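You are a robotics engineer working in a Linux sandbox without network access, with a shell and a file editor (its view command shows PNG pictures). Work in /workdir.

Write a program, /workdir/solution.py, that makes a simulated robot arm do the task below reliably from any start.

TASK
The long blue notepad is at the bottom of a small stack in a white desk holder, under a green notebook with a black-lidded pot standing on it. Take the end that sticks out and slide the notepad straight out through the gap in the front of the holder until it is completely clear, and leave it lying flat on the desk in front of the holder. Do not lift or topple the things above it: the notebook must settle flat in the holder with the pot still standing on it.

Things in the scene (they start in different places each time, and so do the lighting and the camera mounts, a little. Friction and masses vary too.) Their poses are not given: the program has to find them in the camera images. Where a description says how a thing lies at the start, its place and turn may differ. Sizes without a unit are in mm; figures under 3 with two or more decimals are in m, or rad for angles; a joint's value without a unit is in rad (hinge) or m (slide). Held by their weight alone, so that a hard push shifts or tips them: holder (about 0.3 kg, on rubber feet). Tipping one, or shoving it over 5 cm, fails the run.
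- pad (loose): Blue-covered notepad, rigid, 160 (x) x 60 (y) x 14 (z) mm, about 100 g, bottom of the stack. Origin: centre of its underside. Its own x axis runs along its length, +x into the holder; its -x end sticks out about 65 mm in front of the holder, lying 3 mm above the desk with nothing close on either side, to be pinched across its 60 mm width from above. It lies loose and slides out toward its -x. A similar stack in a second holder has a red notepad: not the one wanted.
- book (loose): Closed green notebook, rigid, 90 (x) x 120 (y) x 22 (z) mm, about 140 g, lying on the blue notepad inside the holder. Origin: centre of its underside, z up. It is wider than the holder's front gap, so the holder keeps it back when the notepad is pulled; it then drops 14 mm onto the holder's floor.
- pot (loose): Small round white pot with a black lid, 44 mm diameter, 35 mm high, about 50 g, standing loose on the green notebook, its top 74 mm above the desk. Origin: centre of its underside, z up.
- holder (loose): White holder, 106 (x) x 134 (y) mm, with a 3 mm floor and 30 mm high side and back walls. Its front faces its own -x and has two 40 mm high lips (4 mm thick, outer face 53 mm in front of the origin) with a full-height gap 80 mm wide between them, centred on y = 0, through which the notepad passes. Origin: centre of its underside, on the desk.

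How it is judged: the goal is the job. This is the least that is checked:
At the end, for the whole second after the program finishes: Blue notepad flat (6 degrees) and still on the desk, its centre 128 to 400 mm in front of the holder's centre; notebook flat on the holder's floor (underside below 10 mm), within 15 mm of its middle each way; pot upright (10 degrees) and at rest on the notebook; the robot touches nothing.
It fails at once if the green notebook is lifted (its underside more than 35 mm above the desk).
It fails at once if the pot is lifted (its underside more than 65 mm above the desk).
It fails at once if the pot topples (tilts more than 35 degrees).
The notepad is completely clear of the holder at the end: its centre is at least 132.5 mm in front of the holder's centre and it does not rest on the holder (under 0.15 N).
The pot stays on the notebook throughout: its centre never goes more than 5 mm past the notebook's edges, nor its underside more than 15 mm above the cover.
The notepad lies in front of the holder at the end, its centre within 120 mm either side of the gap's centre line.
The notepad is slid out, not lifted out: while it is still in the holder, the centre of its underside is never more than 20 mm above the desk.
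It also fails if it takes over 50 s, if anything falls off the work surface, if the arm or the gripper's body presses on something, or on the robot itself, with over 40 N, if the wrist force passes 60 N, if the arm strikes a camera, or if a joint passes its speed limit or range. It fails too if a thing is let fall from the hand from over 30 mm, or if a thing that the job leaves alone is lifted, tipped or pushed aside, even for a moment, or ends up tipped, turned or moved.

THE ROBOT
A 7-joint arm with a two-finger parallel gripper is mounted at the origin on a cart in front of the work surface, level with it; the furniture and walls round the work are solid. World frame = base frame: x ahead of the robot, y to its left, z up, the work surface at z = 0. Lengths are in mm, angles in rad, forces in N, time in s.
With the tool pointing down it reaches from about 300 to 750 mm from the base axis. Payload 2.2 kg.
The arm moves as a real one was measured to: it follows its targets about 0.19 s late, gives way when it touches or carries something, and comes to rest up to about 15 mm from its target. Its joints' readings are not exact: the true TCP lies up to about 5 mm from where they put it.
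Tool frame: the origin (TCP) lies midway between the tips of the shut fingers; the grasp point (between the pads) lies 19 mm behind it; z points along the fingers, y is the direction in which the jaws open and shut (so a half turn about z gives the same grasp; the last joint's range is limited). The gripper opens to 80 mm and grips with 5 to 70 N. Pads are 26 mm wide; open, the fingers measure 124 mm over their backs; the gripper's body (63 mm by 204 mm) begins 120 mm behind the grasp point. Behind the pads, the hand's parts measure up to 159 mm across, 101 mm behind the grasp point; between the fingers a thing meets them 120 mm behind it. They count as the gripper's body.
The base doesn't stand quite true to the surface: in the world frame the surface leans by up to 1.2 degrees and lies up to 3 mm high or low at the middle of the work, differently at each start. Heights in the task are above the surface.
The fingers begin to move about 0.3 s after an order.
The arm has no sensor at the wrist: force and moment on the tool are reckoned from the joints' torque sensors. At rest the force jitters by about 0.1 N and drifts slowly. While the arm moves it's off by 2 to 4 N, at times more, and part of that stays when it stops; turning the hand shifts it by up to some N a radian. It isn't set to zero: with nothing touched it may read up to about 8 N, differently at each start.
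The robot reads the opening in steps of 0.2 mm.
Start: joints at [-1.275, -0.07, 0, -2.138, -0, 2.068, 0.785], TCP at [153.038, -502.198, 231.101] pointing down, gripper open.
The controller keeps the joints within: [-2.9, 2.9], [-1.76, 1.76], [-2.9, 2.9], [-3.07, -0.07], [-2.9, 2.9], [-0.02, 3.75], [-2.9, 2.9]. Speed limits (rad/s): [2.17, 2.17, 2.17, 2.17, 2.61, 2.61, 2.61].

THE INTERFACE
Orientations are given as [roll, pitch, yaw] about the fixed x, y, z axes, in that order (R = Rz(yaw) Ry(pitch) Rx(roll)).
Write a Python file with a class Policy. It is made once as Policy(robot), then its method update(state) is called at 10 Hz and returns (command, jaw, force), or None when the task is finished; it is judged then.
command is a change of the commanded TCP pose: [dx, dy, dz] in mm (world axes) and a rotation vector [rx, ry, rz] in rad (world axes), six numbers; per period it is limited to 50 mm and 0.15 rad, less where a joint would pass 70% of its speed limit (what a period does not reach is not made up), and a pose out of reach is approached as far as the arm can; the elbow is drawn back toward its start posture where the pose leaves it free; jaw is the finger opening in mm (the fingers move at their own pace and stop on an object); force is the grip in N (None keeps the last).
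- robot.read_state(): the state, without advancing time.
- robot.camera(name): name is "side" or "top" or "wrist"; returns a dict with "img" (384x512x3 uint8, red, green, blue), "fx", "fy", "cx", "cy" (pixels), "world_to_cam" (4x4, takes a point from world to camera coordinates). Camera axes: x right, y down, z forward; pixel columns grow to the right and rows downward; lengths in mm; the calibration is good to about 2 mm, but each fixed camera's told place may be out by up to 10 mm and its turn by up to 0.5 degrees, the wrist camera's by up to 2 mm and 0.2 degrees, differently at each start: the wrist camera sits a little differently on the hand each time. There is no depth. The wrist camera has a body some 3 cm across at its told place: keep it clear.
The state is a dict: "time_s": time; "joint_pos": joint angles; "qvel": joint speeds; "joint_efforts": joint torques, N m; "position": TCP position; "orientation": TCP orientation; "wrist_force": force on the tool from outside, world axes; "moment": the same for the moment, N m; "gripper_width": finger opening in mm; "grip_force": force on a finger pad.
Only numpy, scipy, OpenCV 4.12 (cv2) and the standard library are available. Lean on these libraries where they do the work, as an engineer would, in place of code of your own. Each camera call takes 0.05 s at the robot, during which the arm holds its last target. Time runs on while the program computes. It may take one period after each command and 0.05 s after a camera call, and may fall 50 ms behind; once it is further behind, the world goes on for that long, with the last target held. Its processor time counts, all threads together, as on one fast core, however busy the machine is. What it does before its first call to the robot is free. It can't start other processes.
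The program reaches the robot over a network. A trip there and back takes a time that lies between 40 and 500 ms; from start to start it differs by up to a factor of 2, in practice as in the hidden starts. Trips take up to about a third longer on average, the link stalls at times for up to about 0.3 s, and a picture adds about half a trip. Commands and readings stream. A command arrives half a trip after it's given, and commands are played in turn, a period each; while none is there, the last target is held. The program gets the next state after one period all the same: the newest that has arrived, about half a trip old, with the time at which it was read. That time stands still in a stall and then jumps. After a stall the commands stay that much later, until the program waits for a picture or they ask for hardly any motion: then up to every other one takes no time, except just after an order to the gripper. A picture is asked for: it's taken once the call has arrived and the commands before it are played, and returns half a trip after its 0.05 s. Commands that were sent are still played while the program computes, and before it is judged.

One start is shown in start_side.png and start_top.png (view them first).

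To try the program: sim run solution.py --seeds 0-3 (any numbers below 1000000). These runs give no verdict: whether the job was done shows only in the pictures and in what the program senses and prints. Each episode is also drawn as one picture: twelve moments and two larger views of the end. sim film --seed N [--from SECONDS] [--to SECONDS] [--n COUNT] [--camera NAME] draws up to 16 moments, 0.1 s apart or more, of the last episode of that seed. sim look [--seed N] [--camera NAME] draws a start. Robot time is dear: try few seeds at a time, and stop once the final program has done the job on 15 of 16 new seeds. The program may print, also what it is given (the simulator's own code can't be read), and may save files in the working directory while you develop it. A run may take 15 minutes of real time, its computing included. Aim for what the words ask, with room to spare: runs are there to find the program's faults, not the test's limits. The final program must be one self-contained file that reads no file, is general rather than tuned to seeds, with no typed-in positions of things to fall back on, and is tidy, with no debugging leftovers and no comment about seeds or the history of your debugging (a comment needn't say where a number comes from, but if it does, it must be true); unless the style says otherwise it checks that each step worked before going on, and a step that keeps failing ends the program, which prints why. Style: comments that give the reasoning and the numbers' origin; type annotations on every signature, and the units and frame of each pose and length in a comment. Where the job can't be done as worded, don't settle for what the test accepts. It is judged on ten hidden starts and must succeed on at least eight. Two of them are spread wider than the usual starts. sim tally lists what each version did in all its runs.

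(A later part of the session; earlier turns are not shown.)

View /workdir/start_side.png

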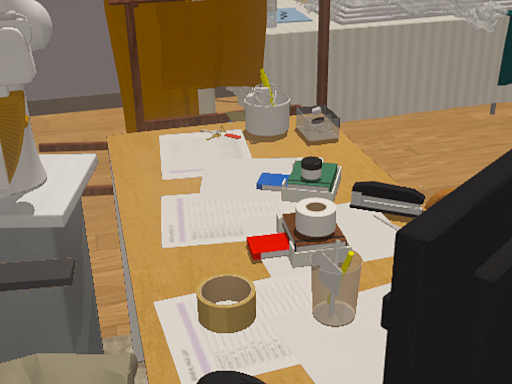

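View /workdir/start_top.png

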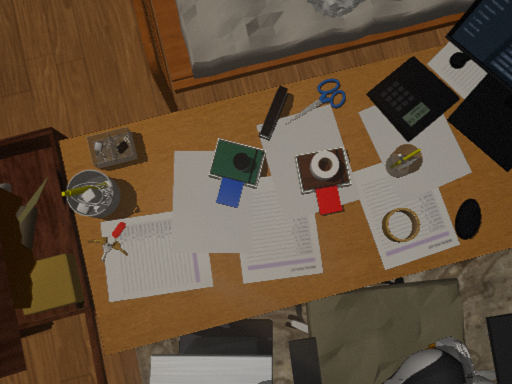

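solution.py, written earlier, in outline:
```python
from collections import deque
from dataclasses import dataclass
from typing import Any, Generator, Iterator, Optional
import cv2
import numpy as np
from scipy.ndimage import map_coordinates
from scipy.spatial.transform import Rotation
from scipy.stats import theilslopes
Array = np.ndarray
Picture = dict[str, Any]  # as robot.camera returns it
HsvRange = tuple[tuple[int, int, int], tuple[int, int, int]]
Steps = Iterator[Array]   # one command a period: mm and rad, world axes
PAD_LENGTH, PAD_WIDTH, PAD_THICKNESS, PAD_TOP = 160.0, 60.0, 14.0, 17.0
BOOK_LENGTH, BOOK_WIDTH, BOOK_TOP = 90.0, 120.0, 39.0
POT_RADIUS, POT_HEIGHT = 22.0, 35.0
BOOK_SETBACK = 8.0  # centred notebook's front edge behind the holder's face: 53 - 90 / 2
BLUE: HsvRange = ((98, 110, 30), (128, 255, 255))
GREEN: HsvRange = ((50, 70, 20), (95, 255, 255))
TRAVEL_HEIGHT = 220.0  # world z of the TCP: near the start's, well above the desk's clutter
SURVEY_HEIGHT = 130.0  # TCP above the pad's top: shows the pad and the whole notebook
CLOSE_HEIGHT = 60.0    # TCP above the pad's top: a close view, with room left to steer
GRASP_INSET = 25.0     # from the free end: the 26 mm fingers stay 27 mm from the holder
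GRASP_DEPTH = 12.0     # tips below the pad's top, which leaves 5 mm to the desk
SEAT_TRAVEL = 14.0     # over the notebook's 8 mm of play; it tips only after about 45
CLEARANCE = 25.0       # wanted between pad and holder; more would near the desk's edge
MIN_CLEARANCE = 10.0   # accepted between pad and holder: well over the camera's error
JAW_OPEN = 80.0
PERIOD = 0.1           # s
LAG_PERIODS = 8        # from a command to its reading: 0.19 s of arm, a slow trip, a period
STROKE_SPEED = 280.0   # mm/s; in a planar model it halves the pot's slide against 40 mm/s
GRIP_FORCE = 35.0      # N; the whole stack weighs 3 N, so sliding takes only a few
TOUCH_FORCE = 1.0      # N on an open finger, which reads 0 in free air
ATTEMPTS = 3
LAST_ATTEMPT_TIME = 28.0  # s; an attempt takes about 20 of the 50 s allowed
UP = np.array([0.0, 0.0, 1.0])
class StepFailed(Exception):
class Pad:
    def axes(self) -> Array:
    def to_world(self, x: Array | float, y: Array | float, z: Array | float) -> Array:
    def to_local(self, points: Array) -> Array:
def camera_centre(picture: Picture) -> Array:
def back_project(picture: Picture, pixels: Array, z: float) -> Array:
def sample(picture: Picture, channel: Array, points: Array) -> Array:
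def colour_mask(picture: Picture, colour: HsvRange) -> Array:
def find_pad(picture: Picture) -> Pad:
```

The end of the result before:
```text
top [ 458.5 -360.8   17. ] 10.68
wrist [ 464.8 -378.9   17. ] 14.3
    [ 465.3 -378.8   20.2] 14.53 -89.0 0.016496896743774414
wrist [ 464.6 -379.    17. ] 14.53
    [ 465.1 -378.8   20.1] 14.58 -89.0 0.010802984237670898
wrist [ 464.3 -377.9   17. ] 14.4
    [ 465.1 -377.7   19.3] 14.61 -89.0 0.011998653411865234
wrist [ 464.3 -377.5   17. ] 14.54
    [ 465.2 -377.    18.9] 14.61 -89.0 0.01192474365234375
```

```bash
cd /workdir; cat > show.py <<'E'
import pickle,numpy as np,cv2,glob,sys
np.set_printoptions(precision=1,suppress=True,linewidth=200,sign=' ')
import solution as S
n=int(sys.argv[1]);verbose=sys.argv[2:];rows=[]
for k,f in enumerate(sorted(glob.glob('data/r*.pkl'))[-n:]):
    L,P=pickle.load(open(f,'rb'));c=P[2][1];pad=S.refine_pad(c,S.find_pad(c))
    print('==',k,f,pad.end,np.degrees(pad.yaw).round(1))
    if str(k) in verbose:
      for i,(s,w,t,ph) in enumerate(L):
        o=s['orientation']
        if (ph.startswith('grasp') and i%3==0) or ph.startswith('pull') or (ph.startswith('let') and i%4==0):
            print('%.2f'%s['time_s'],ph,pad.to_local(w[:3]),pad.to_local(s['position']),pad.axes@t[:3],np.degrees([o[0]%(2*np.pi)-np.pi,o[1],o[2]-pad.yaw]),pad.axes@s['wrist_force'],'%.1f %.1f'%(s['gripper_width'],s['grip_force']))
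    Q=np.array([pad.to_local(s['position']) for s,w,t,ph in L if ph.startswith('pull')]);T=np.array([s['time_s'] for s,w,t,ph in L if ph.startswith('pull')])
    if len(Q):
        D=Q-Q[0];I=D[D[:,0]>-100];v=-np.diff(Q[:,0])/np.maximum(np.diff(T),.05)
        print(' grasp',Q[0],'dy',I[:,1].min().round(1),I[:,1].max().round(1),'dz',I[:,2].min().round(1),I[:,2].max().round(1),'end',D[-1],'vmax',v.max().round())
    c=P[-1][1];e=S.refine_pad(c,S.find_pad(c));print(' pad moved',pad.to_local(e.end),np.degrees(e.yaw-pad.yaw).round(1))
    rows.append(np.vstack([P[1][1]['img'][:250,110:450,::-1],P[-1][1]['img'][:,110:450,::-1]]))
while len(rows)>4 and len(rows)%4:rows.append(rows[0]*0)
cv2.imwrite('m.png',np.vstack([np.hstack(rows[i:i+4]) for i in range(0,len(rows),4)]))
E
cat solution.py devtail.py > dev.py; sim run dev.py --seeds 1-2; python3 show.py 2 0 1
```

View /workdir/m.png

```text
seed 1: ran (24.58 s)
  peaks (forces smoothed over 0.04 s; joint_speed as a share of its limit): {'wrist_N': 8.23, 'joint_speed': 0.22}
  printed:
    Done: notepad 28 mm clear of the holder, pot's centre 16 mm inside the notebook's edges.
    data/r1799217033667.pkl
seed 2: ran (27.66 s)
  peaks (forces smoothed over 0.04 s; joint_speed as a share of its limit): {'wrist_N': 7.39, 'joint_speed': 0.32}
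  printed:
    Done: notepad 27 mm clear of the holder, pot's centre 16 mm inside the notebook's edges.
    data/r1799217036929.pkl
seed 1 drawn, picture: /workdir/pics/film_4_1.png
seed 2 drawn, picture: /workdir/pics/film_4_2.png
2 run
== 0 data/r1799217033667.pkl [ 465.  -378.2   19.7] 14.5
4.28 grasp/move [  23.6   12.2  110.1] [  24.9   20.2  123.9] [ 0.  0.  0.] [ 1.   0.1 -4.7] [ 2.5  7.  -1.6] 80.0 0.0
4.58 grasp/move [ 24.6   3.6  78.1] [  24.7   19.3  123.8] [ 0.  0.  0.] [ 0.9  0.1 -4.5] [ 2.3  6.4 -1.5] 80.0 0.0
4.88 grasp/move [25.1 -1.  60.9] [  24.8   14.1  107.1] [ 0.  0.  0.] [ 0.7 -0.1 -3.3] [ 2.7  3.4  2. ] 80.0 0.0
5.18 grasp/settle [25.1 -1.  60.9] [ 24.6   7.9  72.9] [ 0.  0.  0.] [ 1.  -0.2 -1.8] [ 2.1  5.2  1.1] 80.0 0.0
5.48 grasp/settle [25.1 -1.  60.9] [ 23.9   6.2  59.3] [ 0.  0.  0.] [ 1.  -0.1 -1.2] [ 1.8  3.9  1.2] 80.0 0.0
5.78 grasp/move [25.1 -0.5 60.4] [ 24.1   5.9  59.3] [ 0.  0.  0.] [ 0.9  0.  -1. ] [ 1.4  3.7  1.6] 80.0 0.0
6.48 grasp [ 25.   0.  54.] [ 23.4   5.2  59.1] [ 0.8 -2.7  0. ] [ 0.7  0.2 -0.9] [ 0.6  5.1  0.7] 80.0 0.0
6.78 grasp [ 25.   0.  45.] [ 23.6   4.8  59.2] [ 1.3 -4.2  0. ] [ 0.6  0.2 -0.7] [ 1.5  5.4  1. ] 80.0 0.0
7.08 grasp [ 25.   0.  36.] [ 25.    1.9  54. ] [ 0.6 -3.1  0. ] [ 0.2  0.  -0.3] [ 2.7  3.4 -0.1] 80.0 0.0
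7.38 grasp [ 25.   0.  27.] [ 25.    0.8  43.9] [ 0.7 -3.5  0. ] [ 0.1  0.1 -0.1] [ 1.7  3.   1.2] 80.0 0.0
7.68 grasp [ 25.   0.  18.] [ 24.8   0.7  35.3] [ 1.2 -4.4  0. ] [ 0.2  0.2 -0.1] [ 3.6  3.8  0.7] 80.0 0.0
7.98 grasp [ 25.    0.    9.8] [25.6 -0.5 26.5] [ 0.6 -3.5  0. ] [ 0.   0.1 -0.1] [ 4.1  2.5  1.9] 80.0 0.0
8.28 grasp [ 25.    0.    4.1] [25.9 -1.5 17.5] [ 0.1 -2.7  0. ] [-0.1  0.1  0. ] [ 1.6  4.5  1.2] 80.0 0.0
8.58 grasp [ 25.    0.    0.3] [25.3 -1.2  9.9] [ 0.4 -2.9  0. ] [ 0.   0.2  0. ] [ 1.9  4.5  0.3] 80.0 0.0
8.88 grasp [25.   0.  -2.4] [25.4 -1.4  4.9] [ 0.3 -2.4  0. ] [-0.   0.2  0. ] [ 1.6  5.1  1.6] 80.0 0.0
9.18 grasp [25.   0.  -4.2] [25.6 -1.7  1.4] [-0.2 -1.5  0. ] [-0.2  0.1  0.1] [ 2.7  3.5  0.9] 80.0 0.0
9.48 grasp [25.   0.  -5.4] [24.9 -1.3 -0.9] [ 0.2 -1.4  0. ] [-0.1  0.2  0.1] [ 2.9  3.8  0.3] 80.0 0.0
9.78 grasp [25.   0.  -6.6] [24.4 -0.9 -2.5] [ 0.5 -1.4  0. ] [-0.1  0.3  0.1] [ 2.3  4.9  1.7] 80.0 0.0
10.08 grasp [25.   0.  -7.8] [24.7 -1.1 -3.6] [ 0.3 -0.8  0. ] [-0.2  0.2  0.2] [ 2.1  4.2  0.9] 80.0 0.0
10.38 grasp [25.  0. -9.] [24.5 -1.1 -4.8] [ 0.5 -0.5  0. ] [-0.2  0.2  0.2] [ 2.7  3.8  0.9] 80.0 0.0
10.68 grasp [ 25.    0.  -10.2] [24.1 -0.8 -6. ] [ 1.  -0.4  0. ] [-0.2  0.3  0.2] [ 3.5  4.1  0.5] 80.0 0.0
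10.98 grasp [ 25.    0.  -11.4] [24.2 -0.8 -7.2] [ 1.2 -0.1  0. ] [-0.2  0.2  0.2] [ 4.3  4.2  0.4] 80.0 0.0
11.28 grasp [ 25.    0.  -12.6] [24.6 -0.7 -8.4] [ 1.1  0.1  0. ] [-0.2  0.2  0.1] [ 3.5  3.  -0.4] 80.0 0.0
11.57 grasp [ 25.    0.  -13.8] [24.6 -0.4 -9.6] [ 1.3  0.1  0. ] [-0.1  0.1  0.1] [ 4.3  3.  -0.2] 80.0 0.0
11.88 grasp/settle [ 25.    0.  -13.8] [ 24.6  -0.2 -10.8] [ 1.3  0.1  0. ] [-0.   0.1  0.1] [ 3.3  2.5 -1. ] 80.0 0.0
12.18 grasp/settle [ 25.    0.  -13.8] [ 24.8  -0.2 -11.8] [ 1.3  0.1  0. ] [-0.   0.1  0.1] [ 3.2  2.  -0.6] 80.0 0.0
12.48 grasp/set_jaw [ 25.    0.  -13.8] [ 24.8  -0.2 -11.9] [ 1.3  0.1  0. ] [-0.   0.1  0.1] [ 3.   2.2 -0. ] 80.0 0.0
12.78 grasp/set_jaw [ 25.    0.  -13.8] [ 24.8  -0.2 -11.9] [ 1.3  0.1  0. ] [-0.   0.1  0.1] [ 3.   2.4  0. ] 80.0 0.0
13.08 grasp/set_jaw [ 25.    0.  -13.8] [ 24.8  -0.2 -11.9] [ 1.3  0.1  0. ] [-0.   0.1  0.1] [ 3.1  2.3  0.1] 76.6 0.0
13.38 pull [ 23.8  -0.4 -11.9] [ 24.8  -0.4 -11.9] [ 1.5  0.5 -2. ] [-0.1  0.   0. ] [ 3.6  2.8  0.5] 57.6 34.9
13.48 pull [ 22.8  -0.4 -11.9] [ 24.8  -0.4 -11.9] [ 1.5  0.5 -2. ] [-0.1  0.   0. ] [ 3.6  2.7  0.5] 57.6 34.9
13.58 pull [ 21.8  -0.4 -11.9] [ 24.8  -0.4 -11.9] [ 1.5  0.5 -2. ] [-0.1  0.   0. ] [ 3.4  2.7  0.6] 57.6 34.9
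13.68 pull [ 20.8  -0.4 -11.9] [ 24.8  -0.4 -11.9] [ 1.5  0.5 -2. ] [-0.1  0.   0. ] [ 3.7  2.7  0.4] 57.6 34.9
13.78 pull [ 19.8  -0.4 -11.9] [ 24.8  -0.4 -11.9] [ 1.5  0.5 -2. ] [-0.1  0.   0. ] [ 3.8  2.9  0.3] 57.6 34.9
13.88 pull [ 18.8  -0.4 -11.9] [ 24.7  -0.4 -11.9] [ 1.5  0.5 -1.9] [-0.  0.  0.] [ 4.1  3.4  0.6] 57.6 34.9
13.98 pull [ 17.8  -0.4 -11.9] [ 24.7  -0.5 -11.9] [ 1.5  0.5 -1.9] [-0.  -0.   0.1] [ 3.9  3.9  1.1] 57.6 34.9
14.08 pull [ 16.8  -0.4 -11.9] [ 24.7  -0.6 -12. ] [ 1.5  0.5 -1.9] [-0.  -0.   0.1] [ 4.1  4.3  1.8] 57.6 34.9
14.18 pull [ 15.8  -0.4 -11.9] [ 24.6  -0.6 -12. ] [ 1.5  0.6 -1.9] [-0.  -0.1  0.2] [ 4.6  4.3  2. ] 57.6 34.9
14.28 pull [ 14.8  -0.4 -11.9] [ 24.5  -0.8 -12.1] [ 1.5  0.7 -1.8] [-0.  -0.1  0.2] [ 3.9  5.   2.2] 57.6 34.9
14.38 pull [ 13.8  -0.4 -11.9] [ 24.2  -1.1 -12.2] [ 1.5  0.8 -1.8] [-0.1 -0.1  0.2] [ 3.3  4.9  2. ] 57.6 34.9
14.47 pull [ 12.8  -0.4 -11.9] [ 23.9  -1.4 -12.3] [ 1.5  1.  -1.7] [-0.1 -0.2  0.2] [ 3.4  5.2  1.9] 57.6 34.9
14.58 pull [ 11.8  -0.4 -11.9] [ 23.5  -1.8 -12.3] [ 1.5  1.3 -1.6] [-0.1 -0.2  0.1] [ 4.   5.9  2.2] 57.6 34.9
14.68 pull [ 10.8  -0.4 -11.9] [ 23.1  -2.1 -12.4] [ 1.5  1.5 -1.6] [-0.1 -0.2  0.1] [ 4.3  6.4  2.6] 57.6 34.9
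14.78 pull [  9.8  -0.4 -11.9] [ 22.7  -2.4 -12.5] [ 1.5  1.8 -1.5] [-0.1 -0.2  0.1] [ 4.3  5.7  3. ] 57.6 34.9
14.88 pull [  8.8  -0.4 -11.9] [ 22.2  -2.7 -12.5] [ 1.5  2.2 -1.4] [-0.2 -0.2  0.1] [ 4.6  6.6  2.7] 57.6 34.9
14.98 pull [  7.8  -0.4 -11.9] [ 21.6  -3.  -12.5] [ 1.5  2.5 -1.4] [-0.2 -0.2  0. ] [ 4.3  5.6  2.9] 57.6 34.9
15.08 pull [  6.8  -0.4 -11.9] [ 20.8  -3.2 -12.5] [ 1.5  2.8 -1.3] [-0.2 -0.2 -0. ] [ 4.   4.6  2.6] 57.6 34.9
15.18 pull [  5.8  -0.4 -11.9] [ 20.   -3.3 -12.5] [ 1.5  3.  -1.3] [-0.2 -0.2 -0. ] [ 3.8  4.1  3. ] 57.6 34.9
15.28 pull [  4.8  -0.4 -11.9] [ 19.2  -3.2 -12.5] [ 1.5  3.3 -1.2] [-0.3 -0.2 -0. ] [ 4.1  4.7  1.4] 57.6 34.9
15.38 pull [  3.8  -0.4 -11.9] [ 18.4  -3.2 -12.4] [ 1.5  3.5 -1.2] [-0.3 -0.2 -0. ] [ 4.7  3.7  1.7] 57.6 34.9
15.48 pull [  2.8  -0.4 -11.9] [ 17.7  -3.1 -12.4] [ 1.5  3.7 -1.1] [-0.3 -0.1 -0. ] [ 5.   3.3  2.2] 57.6 34.9
15.58 pull [  1.8  -0.4 -11.9] [ 17.1  -3.  -12.4] [ 1.5  3.9 -1.1] [-0.3 -0.1 -0.1] [ 4.4  3.1  1. ] 57.6 35.0
15.68 pull [  0.8  -0.4 -11.9] [ 16.3  -2.8 -12.4] [ 1.5  4.1 -1. ] [-0.3 -0.1 -0.1] [ 4.3  3.8  1.1] 57.6 35.0
15.78 pull [ -0.2  -0.4 -11.9] [ 15.4  -2.6 -12.4] [ 1.5  4.3 -1. ] [-0.3 -0.1 -0.1] [ 3.7  4.4  0.5] 57.6 35.0
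15.88 pull [ -1.2  -0.4 -11.9] [ 14.4  -2.4 -12.4] [ 1.5  4.4 -0.9] [-0.3 -0.1 -0.1] [ 3.1  4.5  1.1] 57.6 35.0
15.98 pull [ -2.2  -0.4 -11.9] [ 13.4  -2.1 -12.4] [ 1.5  4.5 -0.9] [-0.2 -0.1 -0.1] [ 2.5  4.4  1. ] 57.6 35.0
16.07 pull [ -3.2  -0.4 -11.9] [ 12.4  -2.  -12.4] [ 1.5  4.6 -0.9] [-0.2 -0.  -0.1] [ 2.5  3.5  2.3] 57.6 35.0
16.18 pull [ -4.2  -0.4 -11.9] [ 11.3  -1.8 -12.3] [ 1.5  4.7 -0.8] [-0.2 -0.  -0. ] [ 2.6  3.7  2.3] 57.6 35.0
16.28 pull [-27.8  -0.4 -11.9] [ 10.2  -1.6 -12.3] [ 1.5  4.7 -0.8] [-0.1 -0.  -0. ] [ 3.4  4.5  2.2] 57.6 35.0
16.38 pull [-51.5  -0.4 -11.9] [  9.2  -1.4 -12.3] [ 1.5  4.7 -0.8] [-0.1 -0.   0. ] [ 3.3  3.2  2.1] 57.6 35.0
16.48 pull [-75.1  -0.4 -11.9] [  8.3  -1.3 -12.3] [ 1.5  4.7 -0.8] [-0.1 -0.   0. ] [ 3.3  3.7  1.9] 57.6 35.0
16.58 pull [-98.7  -0.4 -11.9] [  7.3  -1.2 -12.3] [ 1.5  4.7 -0.8] [-0.1 -0.   0. ] [ 3.9  4.1  2.6] 57.6 35.0
16.68 pull/settle [-98.7  -0.4 -11.9] [  4.   -1.3 -12.7] [ 1.5  4.7 -0.8] [-0.1 -0.1  0.1] [ 5.3  4.2  4.2] 57.6 34.9
16.78 pull/settle [-98.7  -0.4 -11.9] [ -8.4  -2.6 -13.5] [ 1.5  4.7 -0.8] [-0.1 -0.1  0.2] [ 6.5  2.5  2.8] 57.6 34.9
16.88 pull/settle [-98.7  -0.4 -11.9] [-28.2  -5.1 -14.1] [ 1.5  4.7 -0.8] [-0.1 -0.1  0.2] [ 6.3  4.1  4.6] 57.6 35.0
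16.98 pull/settle [-98.7  -0.4 -11.9] [-57.2  -8.5 -13.7] [ 1.5  4.7 -0.8] [-0.1 -0.   0.1] [ 3.4  3.7  5.5] 57.6 34.9
17.08 pull/settle [-98.7  -0.4 -11.9] [-82.3  -8.4 -13.7] [ 1.5  4.7 -0.8] [ 0.2  0.2  0.1] [ 3.   3.6  2.7] 57.6 35.0
17.18 pull/settle [-98.7  -0.4 -11.9] [-95.6  -7.5 -13.4] [ 1.5  4.7 -0.8] [ 0.2  0.2 -0.2] [ 2.6  6.1  1.4] 57.6 35.0
17.28 pull/settle [-98.7  -0.4 -11.9] [-98.2  -5.3 -13.4] [ 1.5  4.7 -0.8] [ 0.2  0.2 -0.2] [ 3.1  3.9  2.2] 57.6 35.0
17.38 pull/settle [-98.7  -0.4 -11.9] [-97.8  -4.  -13.4] [ 1.5  4.7 -0.8] [ 0.2  0.2 -0.1] [ 3.6  3.4  0.1] 57.6 35.0
17.48 pull/settle [-98.7  -0.4 -11.9] [-97.6  -3.6 -13.4] [ 1.5  4.7 -0.8] [ 0.2  0.2 -0.1] [ 3.4  3.3  1. ] 57.6 35.0
17.58 pull/move [-98.7  -0.4 -12.8] [-97.6  -3.6 -13.4] [ 1.5  4.7 -0.8] [ 0.2  0.2 -0.1] [ 3.5  3.2  1.1] 57.6 35.0
17.68 pull/move [-98.7  -0.4 -14.9] [-97.6  -3.6 -13.4] [ 1.5  4.7 -0.8] [ 0.2  0.2 -0.1] [ 3.1  3.2  1.1] 57.6 35.0
17.78 pull/move [-98.7  -0.4 -16.9] [-97.6  -3.6 -13.4] [ 1.5  4.7 -0.8] [ 0.2  0.2 -0.1] [ 3.4  3.4  1.1] 57.6 35.0
17.88 pull/move [-98.7  -0.4 -17.9] [-97.6  -3.6 -13.4] [ 1.5  4.7 -0.8] [ 0.2  0.2 -0.1] [ 3.2  3.2  1.2] 57.6 35.0
17.98 pull/settle [-98.7  -0.4 -17.9] [-97.6  -3.6 -13.4] [ 1.5  4.7 -0.8] [ 0.2  0.2 -0.1] [ 2.8  3.6  1.6] 57.6 35.0
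18.08 pull/settle [-98.7  -0.4 -17.9] [-97.6  -3.6 -13.5] [ 1.5  4.7 -0.8] [ 0.2  0.2 -0.1] [ 2.6  3.8  2.9] 57.6 35.0
18.18 pull/settle [-98.7  -0.4 -17.9] [-97.6  -3.6 -13.5] [ 1.5  4.7 -0.8] [ 0.2  0.2 -0.1] [ 2.4  3.9  4.6] 57.6 35.0
18.28 pull/settle [-98.7  -0.4 -17.9] [-97.6  -3.5 -13.5] [ 1.5  4.7 -0.8] [ 0.2  0.1 -0.1] [ 2.3  3.6  5.5] 57.6 35.0
18.38 pull/settle [-98.7  -0.4 -17.9] [-97.6  -3.5 -13.5] [ 1.5  4.7 -0.8] [ 0.1  0.1 -0.1] [ 2.   3.6  5.6] 57.6 35.0
18.48 pull/settle [-98.7  -0.4 -17.9] [-97.6  -3.5 -13.5] [ 1.5  4.7 -0.8] [ 0.1  0.1 -0.1] [ 1.9  3.4  5.5] 57.6 35.0
18.58 pull/settle [-98.7  -0.4 -17.9] [-97.6  -3.5 -13.5] [ 1.5  4.7 -0.8] [ 0.1  0.1 -0.1] [ 2.   3.4  5.6] 57.6 35.0
18.68 pull/settle [-98.7  -0.4 -17.9] [-97.6  -3.5 -13.5] [ 1.5  4.7 -0.8] [ 0.1  0.1 -0.1] [ 1.8  3.4  5.4] 57.6 35.0
19.08 let_go/set_jaw [-98.7  -0.4 -17.9] [-97.6  -3.5 -13.5] [ 1.5  4.7 -0.8] [ 0.1  0.1 -0.1] [ 1.7  3.2  5.6] 57.6 35.0
19.48 let_go/set_jaw [-98.7  -0.4 -17.9] [-97.7   0.2 -15.8] [ 1.5  4.7 -0.8] [ 0.4  0.2  0.1] [ 2.6  2.2  1.3] 69.9 0.9
19.88 let_go/move [-98.7  -0.4  11.6] [-96.7   3.1 -16. ] [ 1.5  4.7 -0.8] [ 0.5  0.2  0.3] [ 0.4  5.1  3.8] 80.0 2.4
20.28 let_go/move [-98.7  -0.4  72.3] [-95.2   0.3 -10.4] [ 1.5  4.7 -0.8] [ 0.1 -0.1  0.3] [ 2.3  4.4 -3.1] 80.0 0.0
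20.68 let_go/move [-98.7  -0.4 122.6] [-94.   -0.7  42.2] [ 1.5  4.7 -0.8] [-0.3 -0.3  0.3] [-0.2  3.8 -0.4] 80.0 0.0
21.08 let_go/move [-85.8  -0.5 130.9] [-94.1   0.7 103.2] [ 1.5  4.7 -0.8] [-0.4 -0.5  0.3] [ 2.8  3.3 -1.4] 80.0 0.0
21.48 let_go/move [-18.5  -0.8 130.9] [-92.7   1.9 125.1] [ 1.5  4.7 -0.8] [-0.5 -0.6  0.5] [ 0.2  5.3 -0.4] 80.0 0.0
21.88 let_go/move [ 25.1  -1.  130.9] [-43.2   8.1 131.8] [ 1.5  4.7 -0.8] [-0.7 -1.2  1.2] [ 0.9  4.4 -0.6] 80.0 0.0
22.28 let_go/settle [ 25.1  -1.  130.9] [  19.9   10.1  129.8] [ 1.5  4.7 -0.8] [-0.2 -1.6  1.2] [ 2.5  3.6  1.2] 80.0 0.0
22.68 let_go/settle [ 25.1  -1.  130.9] [  27.9    6.9  127.9] [ 1.5  4.7 -0.8] [ 0.  -1.6  1.1] [ 1.3  6.1  0.8] 80.0 0.0
 grasp [ 24.8  -0.4 -11.9] dy -8.1 0.0 dz -2.2 0.0 end [-122.4   -3.1   -1.7] vmax 268.0
 pad moved [-122.7   -6.3    0.5] -0.9
== 1 data/r1799217036929.pkl [ 548.5  107.2   17.2] -9.9
6.00 grasp/move [  30.8    5.2  127.3] [  30.1    1.6  123.2] [ 0.  0.  0.] [-0.9  0.8 -1.2] [-1.7  2.2 -0.5] 80.0 0.0
6.73 grasp/move [  28.8    2.5  100.2] [  30.7    0.3  123.2] [ 0.  0.  0.] [-1.3  0.6 -1.2] [-0.2  1.6 -2.3] 80.0 0.0
7.03 grasp/move [26.6 -0.7 67.8] [ 31.6  -0.3 122.2] [ 0.  0.  0.] [-1.3  0.4 -1.2] [-1.1  1.4 -0.7] 80.0 0.0
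7.34 grasp/settle [25.9 -1.6 58.8] [28.2 -2.3 96.1] [ 0.  0.  0.] [-1.1  0.3 -1.1] [-1.7  3.1 -3.2] 80.0 0.0
7.62 grasp/settle [25.9 -1.6 58.8] [25.1 -4.9 65.2] [ 0.  0.  0.] [-1.   0.6 -0.6] [-0.9  0.5 -2.6] 80.0 0.0
7.93 grasp/settle [25.9 -1.6 58.8] [25.3 -5.7 57.8] [ 0.  0.  0.] [-1.1  0.6 -0.4] [-0.7  1.  -3.2] 80.0 0.0
8.68 grasp/move [25. -0. 60.] [25.7 -6.2 57.6] [ 0.  0.  0.] [-1.3  0.5 -0.2] [-0.4  1.2 -2.9] 80.0 0.0
8.98 grasp [25. -0. 51.] [25.7 -6.3 57.5] [-0.5  4.1  0. ] [-1.3  0.5 -0.2] [ 0.   1.1 -2.8] 80.0 0.0
9.28 grasp [25. -0. 42.] [25.6 -3.  57.5] [-0.5  4.2  0. ] [-1.   0.3 -0.2] [ 0.5 -0.2 -3.8] 80.0 0.0
9.58 grasp [25. -0. 33.] [ 24.5   0.2  51.2] [-0.1  2.2  0. ] [-0.3  0.1 -0.1] [-1.6  0.5 -1.5] 80.0 0.0
9.88 grasp [25. -0. 24.] [24.  -1.  41.7] [ 0.3  3.8  0. ] [-0.3  0.1 -0.1] [-0.7  1.3 -4.1] 80.0 0.0
10.17 grasp [25. -0. 15.] [24.4 -2.1 33.4] [ 0.3  5.2  0. ] [-0.3  0.2 -0.1] [ 0.2  0.6 -3.6] 80.0 0.0
10.47 grasp [25.  -0.   7.7] [ 24.9   0.1  24.1] [ 0.2  3.7  0. ] [-0.1  0.1 -0. ] [-1.3  0.  -3.9] 80.0 0.0
10.78 grasp [25.  -0.   2.7] [ 24.7   0.9  15.1] [ 0.4  3.3  0. ] [ 0.1  0.   0. ] [ 0.7  1.2 -2. ] 80.0 0.0
11.08 grasp [25.  -0.  -0.7] [24.6 -0.6  8. ] [ 0.6  4.5  0. ] [-0.1  0.1 -0. ] [ 1.   0.3 -2.1] 80.0 0.0
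11.38 grasp [25. -0. -3.] [24.8 -0.5  3.5] [ 0.5  4.4  0. ] [-0.   0.1 -0. ] [-0.8 -0.2 -0.8] 80.0 0.0
11.68 grasp [25.  -0.  -4.6] [ 25.    0.8   0.3] [ 0.5  3.4  0. ] [ 0.1  0.   0. ] [-0.9 -0.4 -2.6] 80.0 0.0
11.97 grasp [25.  -0.  -5.8] [24.9  0.3 -1.8] [ 0.6  3.8  0. ] [ 0.  0.  0.] [ 1.   0.8 -0.6] 80.0 0.0
12.28 grasp [25. -0. -7.] [24.9 -0.5 -3.3] [ 0.6  4.4  0. ] [-0.   0.1 -0. ] [ 1.1  1.  -2.1] 80.0 0.0
12.57 grasp [25.  -0.  -8.2] [25.1  0.1 -4.4] [ 0.5  3.8  0. ] [ 0.  0. -0.] [ 0.9  0.5 -2.5] 80.0 0.0
12.88 grasp [25.  -0.  -9.4] [25.   0.6 -5.6] [ 0.5  3.5  0. ] [ 0.1 -0.   0. ] [-0.5 -0.3 -1.5] 80.0 0.0
13.18 grasp [ 25.   -0.  -10.6] [24.9 -0.1 -6.8] [ 0.7  4.   0. ] [-0.  0.  0.] [-0.4 -0.3 -1.6] 80.0 0.0
13.47 grasp [ 25.   -0.  -11.8] [25.  -0.2 -8. ] [ 0.6  4.   0. ] [ 0.  0. -0.] [-1.1 -0.5 -1.7] 80.0 0.0
13.78 grasp [ 25.  -0. -13.] [25.   0.3 -9.2] [ 0.6  3.6  0. ] [ 0. -0.  0.] [ 0.4  0.8 -2.7] 80.0 0.0
14.08 grasp/settle [ 25.   -0.  -13.4] [ 24.9   0.2 -10.5] [ 0.6  3.5  0. ] [ 0.  0.  0.] [ 0.5  1.  -3.4] 80.0 0.0
14.38 grasp/settle [ 25.   -0.  -13.4] [ 24.9  -0.2 -11.6] [ 0.6  3.5  0. ] [-0.  0. -0.] [ 0.7  1.7 -2.7] 80.0 0.0
14.68 grasp/settle [ 25.   -0.  -13.4] [ 24.8  -0.2 -12. ] [ 0.6  3.5  0. ] [-0.  0. -0.] [ 0.9  2.  -3. ] 80.0 0.0
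14.98 grasp/set_jaw [ 25.   -0.  -13.4] [ 24.8  -0.2 -12. ] [ 0.6  3.5  0. ] [-0.  0. -0.] [ 0.9  1.9 -2.9] 80.0 0.0
15.28 grasp/set_jaw [ 25.   -0.  -13.4] [ 24.8  -0.2 -12. ] [ 0.6  3.5  0. ] [-0.  0. -0.] [ 0.8  2.  -3. ] 80.0 0.0
15.58 grasp/set_jaw [ 25.   -0.  -13.4] [ 24.8  -0.2 -12. ] [ 0.6  3.5  0. ] [ 0.  0. -0.] [ 0.7  2.  -3. ] 59.3 4.0
15.68 pull [ 23.8  -0.2 -12. ] [ 24.8  -0.2 -12. ] [ 0.8  3.7 -1.4] [-0.  0.  0.] [ 0.8  2.2 -2.9] 57.6 35.0
15.78 pull [ 22.8  -0.2 -12. ] [ 24.8  -0.2 -12. ] [ 0.8  3.7 -1.4] [-0.  0.  0.] [ 0.7  2.1 -2.9] 57.6 35.0
15.88 pull [ 21.8  -0.2 -12. ] [ 24.8  -0.2 -12. ] [ 0.8  3.7 -1.4] [-0.  0.  0.] [ 0.5  2.2 -2.9] 57.6 35.0
15.98 pull [ 20.8  -0.2 -12. ] [ 24.8  -0.2 -12. ] [ 0.8  3.7 -1.4] [-0.  0.  0.] [ 0.7  2.2 -2.8] 57.6 35.0
16.07 pull [ 19.8  -0.2 -12. ] [ 24.8  -0.2 -12. ] [ 0.8  3.7 -1.4] [-0.  0.  0.] [ 0.6  2.2 -2.7] 57.6 35.0
16.18 pull [ 18.8  -0.2 -12. ] [ 24.8  -0.2 -12. ] [ 0.8  3.7 -1.4] [-0.  0.  0.] [ 0.7  2.  -2. ] 57.6 35.0
16.28 pull [ 17.8  -0.2 -12. ] [ 24.8  -0.2 -12.1] [ 0.8  3.7 -1.4] [-0.  0.  0.] [ 0.8  1.6 -1.3] 57.6 35.0
16.38 pull [ 16.8  -0.2 -12. ] [ 24.8  -0.2 -12.1] [ 0.8  3.7 -1.4] [-0.  0.  0.] [ 0.7  1.4 -0.7] 57.6 35.0
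16.48 pull [ 15.8  -0.2 -12. ] [ 24.8  -0.1 -12.2] [ 0.8  3.7 -1.3] [-0. -0.  0.] [ 0.7  1.3  0.6] 57.6 35.0
16.58 pull [ 14.8  -0.2 -12. ] [ 24.7  -0.1 -12.3] [ 0.8  3.7 -1.3] [-0. -0.  0.] [ 0.2  1.4  1.5] 57.6 35.0
16.68 pull [ 13.8  -0.2 -12. ] [ 24.7  -0.1 -12.4] [ 0.8  3.7 -1.2] [-0.  -0.1  0. ] [ 0.4  1.1  1.4] 57.6 35.0
16.77 pull [ 12.8  -0.2 -12. ] [ 24.7  -0.1 -12.4] [ 0.8  3.7 -1.1] [ 0.  -0.1  0. ] [ 0.6  0.7  0.9] 57.6 35.0
16.88 pull [ 11.8  -0.2 -12. ] [ 24.7  -0.1 -12.5] [ 0.8  3.7 -1.1] [ 0.  -0.2  0. ] [ 0.8  0.4  0.9] 57.6 35.0
16.98 pull [ 10.8  -0.2 -12. ] [ 24.6  -0.1 -12.5] [ 0.8  3.7 -1. ] [ 0.1 -0.3  0.1] [ 1.5  0.2  0.4] 57.6 35.0
17.07 pull [  9.8  -0.2 -12. ] [ 24.6  -0.1 -12.6] [ 0.8  3.6 -1. ] [ 0.1 -0.4  0.1] [ 1.8  0.1  0.3] 57.6 35.0
17.17 pull [  8.8  -0.2 -12. ] [ 24.4   0.1 -12.6] [ 0.8  3.6 -0.9] [ 0.1 -0.5  0.1] [ 1.2  0.3 -0.4] 57.6 35.0
17.28 pull [  7.8  -0.2 -12. ] [ 23.8   0.4 -12.6] [ 0.8  3.5 -0.8] [ 0.1 -0.5  0.1] [ 1.7  0.4 -0.6] 57.6 35.0
17.38 pull [  6.8  -0.2 -12. ] [ 23.1   0.7 -12.6] [ 0.8  3.3 -0.8] [ 0.1 -0.5  0.2] [ 1.   0.6 -0.2] 57.6 35.0
17.48 pull [  5.8  -0.2 -12. ] [ 22.1   1.  -12.6] [ 0.8  3.1 -0.7] [ 0.1 -0.4  0.2] [ 2.1  0.4 -2.2] 57.6 35.0
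17.58 pull [  4.8  -0.2 -12. ] [ 21.2   1.2 -12.6] [ 0.8  2.8 -0.6] [ 0.1 -0.4  0.3] [ 2.   0.1 -1.4] 57.6 35.0
17.68 pull [  3.8  -0.2 -12. ] [ 20.3   1.4 -12.6] [ 0.8  2.6 -0.6] [ 0.1 -0.4  0.3] [ 2.3  0.7 -1.3] 57.6 35.0
17.78 pull [  2.8  -0.2 -12. ] [ 19.6   1.4 -12.5] [ 0.8  2.5 -0.6] [ 0.1 -0.3  0.3] [ 1.5  0.9 -0.7] 57.6 35.0
17.88 pull [  1.8  -0.2 -12. ] [ 18.9   1.4 -12.6] [ 0.8  2.3 -0.5] [ 0.1 -0.3  0.3] [ 1.7  0.7 -0.7] 57.6 35.0
17.98 pull [  0.8  -0.2 -12. ] [ 18.3   1.4 -12.5] [ 0.8  2.2 -0.5] [ 0.1 -0.3  0.3] [ 2.1  1.  -0.6] 57.6 35.0
18.07 pull [ -0.2  -0.2 -12. ] [ 17.5   1.4 -12.6] [ 0.8  2.1 -0.4] [ 0.1 -0.3  0.3] [ 2.6  1.   0.2] 57.6 35.0
18.18 pull [ -1.2  -0.2 -12. ] [ 16.7   1.4 -12.6] [ 0.8  2.  -0.3] [ 0.1 -0.3  0.3] [ 3.   1.8  0.6] 57.6 35.0
18.27 pull [ -2.2  -0.2 -12. ] [ 15.7   1.3 -12.6] [ 0.8  1.9 -0.3] [ 0.1 -0.3  0.3] [ 3.2  2.6  1.7] 57.6 35.0
18.38 pull [ -3.2  -0.2 -12. ] [ 14.6   1.2 -12.6] [ 0.8  1.8 -0.2] [ 0.1 -0.3  0.3] [ 2.   3.5  1.4] 57.6 35.0
18.48 pull [ -4.2  -0.2 -12. ] [ 13.5   1.1 -12.6] [ 0.8  1.6 -0.1] [ 0.1 -0.2  0.3] [ 1.5  2.5  0.8] 57.6 35.0
18.57 pull [ -5.2  -0.2 -12. ] [ 12.5   1.  -12.5] [ 0.8  1.5 -0.1] [ 0.1 -0.2  0.4] [ 1.6  3.  -0.3] 57.6 35.0
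18.68 pull [ -6.2  -0.2 -12. ] [ 11.5   0.9 -12.5] [ 0.8  1.5 -0.1] [ 0.1 -0.1  0.4] [ 2.7  1.2  0. ] 57.6 35.0
18.78 pull [-31.1  -0.2 -12. ] [ 10.4   0.8 -12.5] [ 0.8  1.5 -0.1] [ 0.1 -0.1  0.4] [ 1.8  2.8 -0.2] 57.6 35.0
18.88 pull [-56.   -0.2 -12. ] [  9.5   0.7 -12.5] [ 0.8  1.5 -0.1] [ 0.1 -0.1  0.4] [ 2.2  2.9 -0.2] 57.6 35.0
18.97 pull [-80.9  -0.2 -12. ] [  8.6   0.6 -12.5] [ 0.8  1.5 -0.1] [ 0.1 -0.   0.4] [ 1.5  3.7 -0.4] 57.6 35.0
18.97 pull [-105.8   -0.2  -12. ] [  8.6   0.6 -12.5] [ 0.8  1.5 -0.1] [ 0.1 -0.   0.4] [ 1.5  3.7 -0.4] 57.6 35.0
19.18 pull/settle [-105.8   -0.2  -12. ] [  5.9   0.5 -12.7] [ 0.8  1.5 -0.1] [ 0.1 -0.1  0.4] [ 2.   3.5 -1.4] 57.6 35.0
19.27 pull/settle [-105.8   -0.2  -12. ] [ -1.3   0.8 -13.5] [ 0.8  1.5 -0.1] [ 0.2 -0.2  0.7] [ 2.5  0.7  0.9] 57.6 35.0
19.38 pull/settle [-105.8   -0.2  -12. ] [-10.5   1.2 -13.3] [ 0.8  1.5 -0.1] [ 0.2 -0.2  1. ] [ 3.3  2.  -1.6] 57.6 35.0
19.48 pull/settle [-105.8   -0.2  -12. ] [-23.4   1.6 -14.1] [ 0.8  1.5 -0.1] [ 0.2 -0.2  1. ] [ 4.   1.5 -1.2] 57.6 35.0
19.58 pull/settle [-105.8   -0.2  -12. ] [-39.9   2.7 -14.7] [ 0.8  1.5 -0.1] [ 0.3 -0.4  1. ] [ 1.8  0.1  1.8] 57.6 36.1
19.68 pull/settle [-105.8   -0.2  -12. ] [-61.5   4.  -14.8] [ 0.8  1.5 -0.1] [ 0.3 -0.4  1. ] [ 3.1 -0.7  0.1] 57.6 36.6
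19.77 pull/settle [-105.8   -0.2  -12. ] [-80.1   4.1 -14.7] [ 0.8  1.5 -0.1] [ 0.2 -0.1  1.1] [ 1.9  2.1 -0.6] 57.6 36.6
19.88 pull/settle [-105.8   -0.2  -12. ] [-92.6   2.6 -14.5] [ 0.8  1.5 -0.1] [ 0.1  0.2  1.1] [ 0.6  1.4 -2.7] 57.6 35.6
19.98 pull/settle [-105.8   -0.2  -12. ] [-96.7   0.9 -14.5] [ 0.8  1.5 -0.1] [ 0.   0.3  1. ] [ 1.7  3.3 -3.7] 57.6 35.5
20.07 pull/settle [-105.8   -0.2  -12. ] [-97.9   0.4 -14.5] [ 0.8  1.5 -0.1] [ 0.   0.3  1. ] [ 1.   2.  -4.1] 57.6 35.5
20.18 pull/settle [-105.8   -0.2  -12. ] [-97.9   0.4 -14.5] [ 0.8  1.5 -0.1] [ 0.1  0.3  1. ] [ 0.8  2.  -4.2] 57.6 35.6
20.27 pull/move [-105.8   -0.2  -12.9] [-97.9   0.5 -14.5] [ 0.8  1.5 -0.1] [ 0.1  0.3  0.9] [ 0.7  2.  -4.2] 57.6 35.6
20.38 pull/move [-105.8   -0.2  -15. ] [-97.9   0.5 -14.5] [ 0.8  1.5 -0.1] [ 0.1  0.3  0.9] [ 0.8  2.  -4.4] 57.6 35.6
20.48 pull/move [-105.8   -0.2  -17. ] [-97.9   0.5 -14.5] [ 0.8  1.5 -0.1] [ 0.1  0.3  0.9] [ 0.9  2.  -4.3] 57.6 35.6
20.57 pull/move [-105.8   -0.2  -18. ] [-97.9   0.5 -14.5] [ 0.8  1.5 -0.1] [ 0.1  0.3  0.9] [ 0.9  1.8 -4.4] 57.6 35.6
20.68 pull/settle [-105.8   -0.2  -18. ] [-97.9   0.5 -14.5] [ 0.8  1.5 -0.1] [ 0.1  0.4  0.9] [ 0.9  1.9 -4.4] 57.6 35.6
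20.78 pull/settle [-105.8   -0.2  -18. ] [-97.9   0.5 -14.5] [ 0.8  1.5 -0.1] [ 0.1  0.4  0.9] [ 0.9  1.7 -4.5] 57.6 35.6
20.88 pull/settle [-105.8   -0.2  -18. ] [-97.9   0.5 -14.6] [ 0.8  1.5 -0.1] [ 0.1  0.3  0.9] [ 0.9  1.6 -4.2] 57.6 35.7
20.98 pull/settle [-105.8   -0.2  -18. ] [-98.    0.5 -14.7] [ 0.8  1.5 -0.1] [ 0.1  0.3  0.9] [ 0.7  1.9 -3.1] 57.6 36.2
21.08 pull/settle [-105.8   -0.2  -18. ] [-97.9   0.5 -14.9] [ 0.8  1.5 -0.1] [ 0.2  0.2  0.9] [ 0.3  2.6 -1.2] 57.6 37.2
21.18 pull/settle [-105.8   -0.2  -18. ] [-97.9   0.5 -15. ] [ 0.8  1.5 -0.1] [ 0.2  0.2  0.9] [-0.3  2.3 -0.1] 57.6 37.6
21.28 pull/settle [-105.8   -0.2  -18. ] [-97.9   0.5 -15. ] [ 0.8  1.5 -0.1] [ 0.2  0.2  0.9] [-0.4  2.2 -0.2] 57.6 37.6
21.38 pull/settle [-105.8   -0.2  -18. ] [-97.9   0.6 -15. ] [ 0.8  1.5 -0.1] [ 0.2  0.2  0.8] [-0.3  2.4 -0.3] 57.6 37.6
21.58 let_go/set_jaw [-105.8   -0.2  -18. ] [-97.9   0.5 -15. ] [ 0.8  1.5 -0.1] [ 0.2  0.2  0.8] [-0.4  2.3 -0.3] 57.6 37.6
21.98 let_go/set_jaw [-105.8   -0.2  -18. ] [-97.9   0.5 -15. ] [ 0.8  1.5 -0.1] [ 0.2  0.2  0.8] [-0.   2.1 -0.1] 57.6 37.6
22.38 let_go/move [-105.8   -0.2  -15.8] [-97.4  -3.2 -15.1] [ 0.8  1.5 -0.1] [ 0.1  0.2  0.4] [-0.  -0.6  3.9] 79.3 3.5
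22.78 let_go/move [-105.8   -0.2   24.8] [-97.4  -3.5 -15.1] [ 0.8  1.5 -0.1] [ 0.1  0.2  0.4] [-0.8 -1.9  2.6] 80.0 3.1
23.17 let_go/move [-105.8   -0.2   86. ] [-97.   -1.   -8.5] [ 0.8  1.5 -0.1] [ 0.2 -0.   0.7] [-1.4  0.6 -4.5] 80.0 0.0
23.58 let_go/move [-105.8   -0.2  126.7] [-98.   -1.9  48.5] [ 0.8  1.5 -0.1] [-0.  -0.1  0.7] [-1.2  0.7 -4. ] 80.0 0.0
23.97 let_go/move [-77.3  -0.5 128.8] [-98.9  -2.8 104.2] [ 0.8  1.5 -0.1] [-0.1 -0.4  0.8] [ 0.   1.7 -5.1] 80.0 0.0
24.38 let_go/move [ -2.5  -1.3 128.8] [-96.1  -3.6 124.4] [ 0.8  1.5 -0.1] [ 0.1 -0.8  0.5] [-0.5 -0.1 -3.7] 80.0 0.0
24.77 let_go/settle [ 25.9  -1.6 128.8] [-45.3  -3.5 133.2] [ 0.8  1.5 -0.1] [ 0.5 -1.5 -0.7] [-2.8  1.8 -3.1] 80.0 0.0
25.18 let_go/settle [ 25.9  -1.6 128.8] [ 17.9  -5.8 128.2] [ 0.8  1.5 -0.1] [-0.  -1.2 -0.7] [ 0.2  0.5 -5.3] 80.0 0.0
25.57 let_go/settle [ 25.9  -1.6 128.8] [ 25.9  -4.3 125.6] [ 0.8  1.5 -0.1] [-0.2 -0.9 -0.7] [-2.3  0.5 -2.5] 80.0 0.0
 grasp [ 24.8  -0.2 -12. ] dy -0.0 4.1 dz -2.8 0.0 end [-122.8    0.7   -3. ] vmax 216.0
 pad moved [-124.5   -7.1   -8.3] 0.8
```

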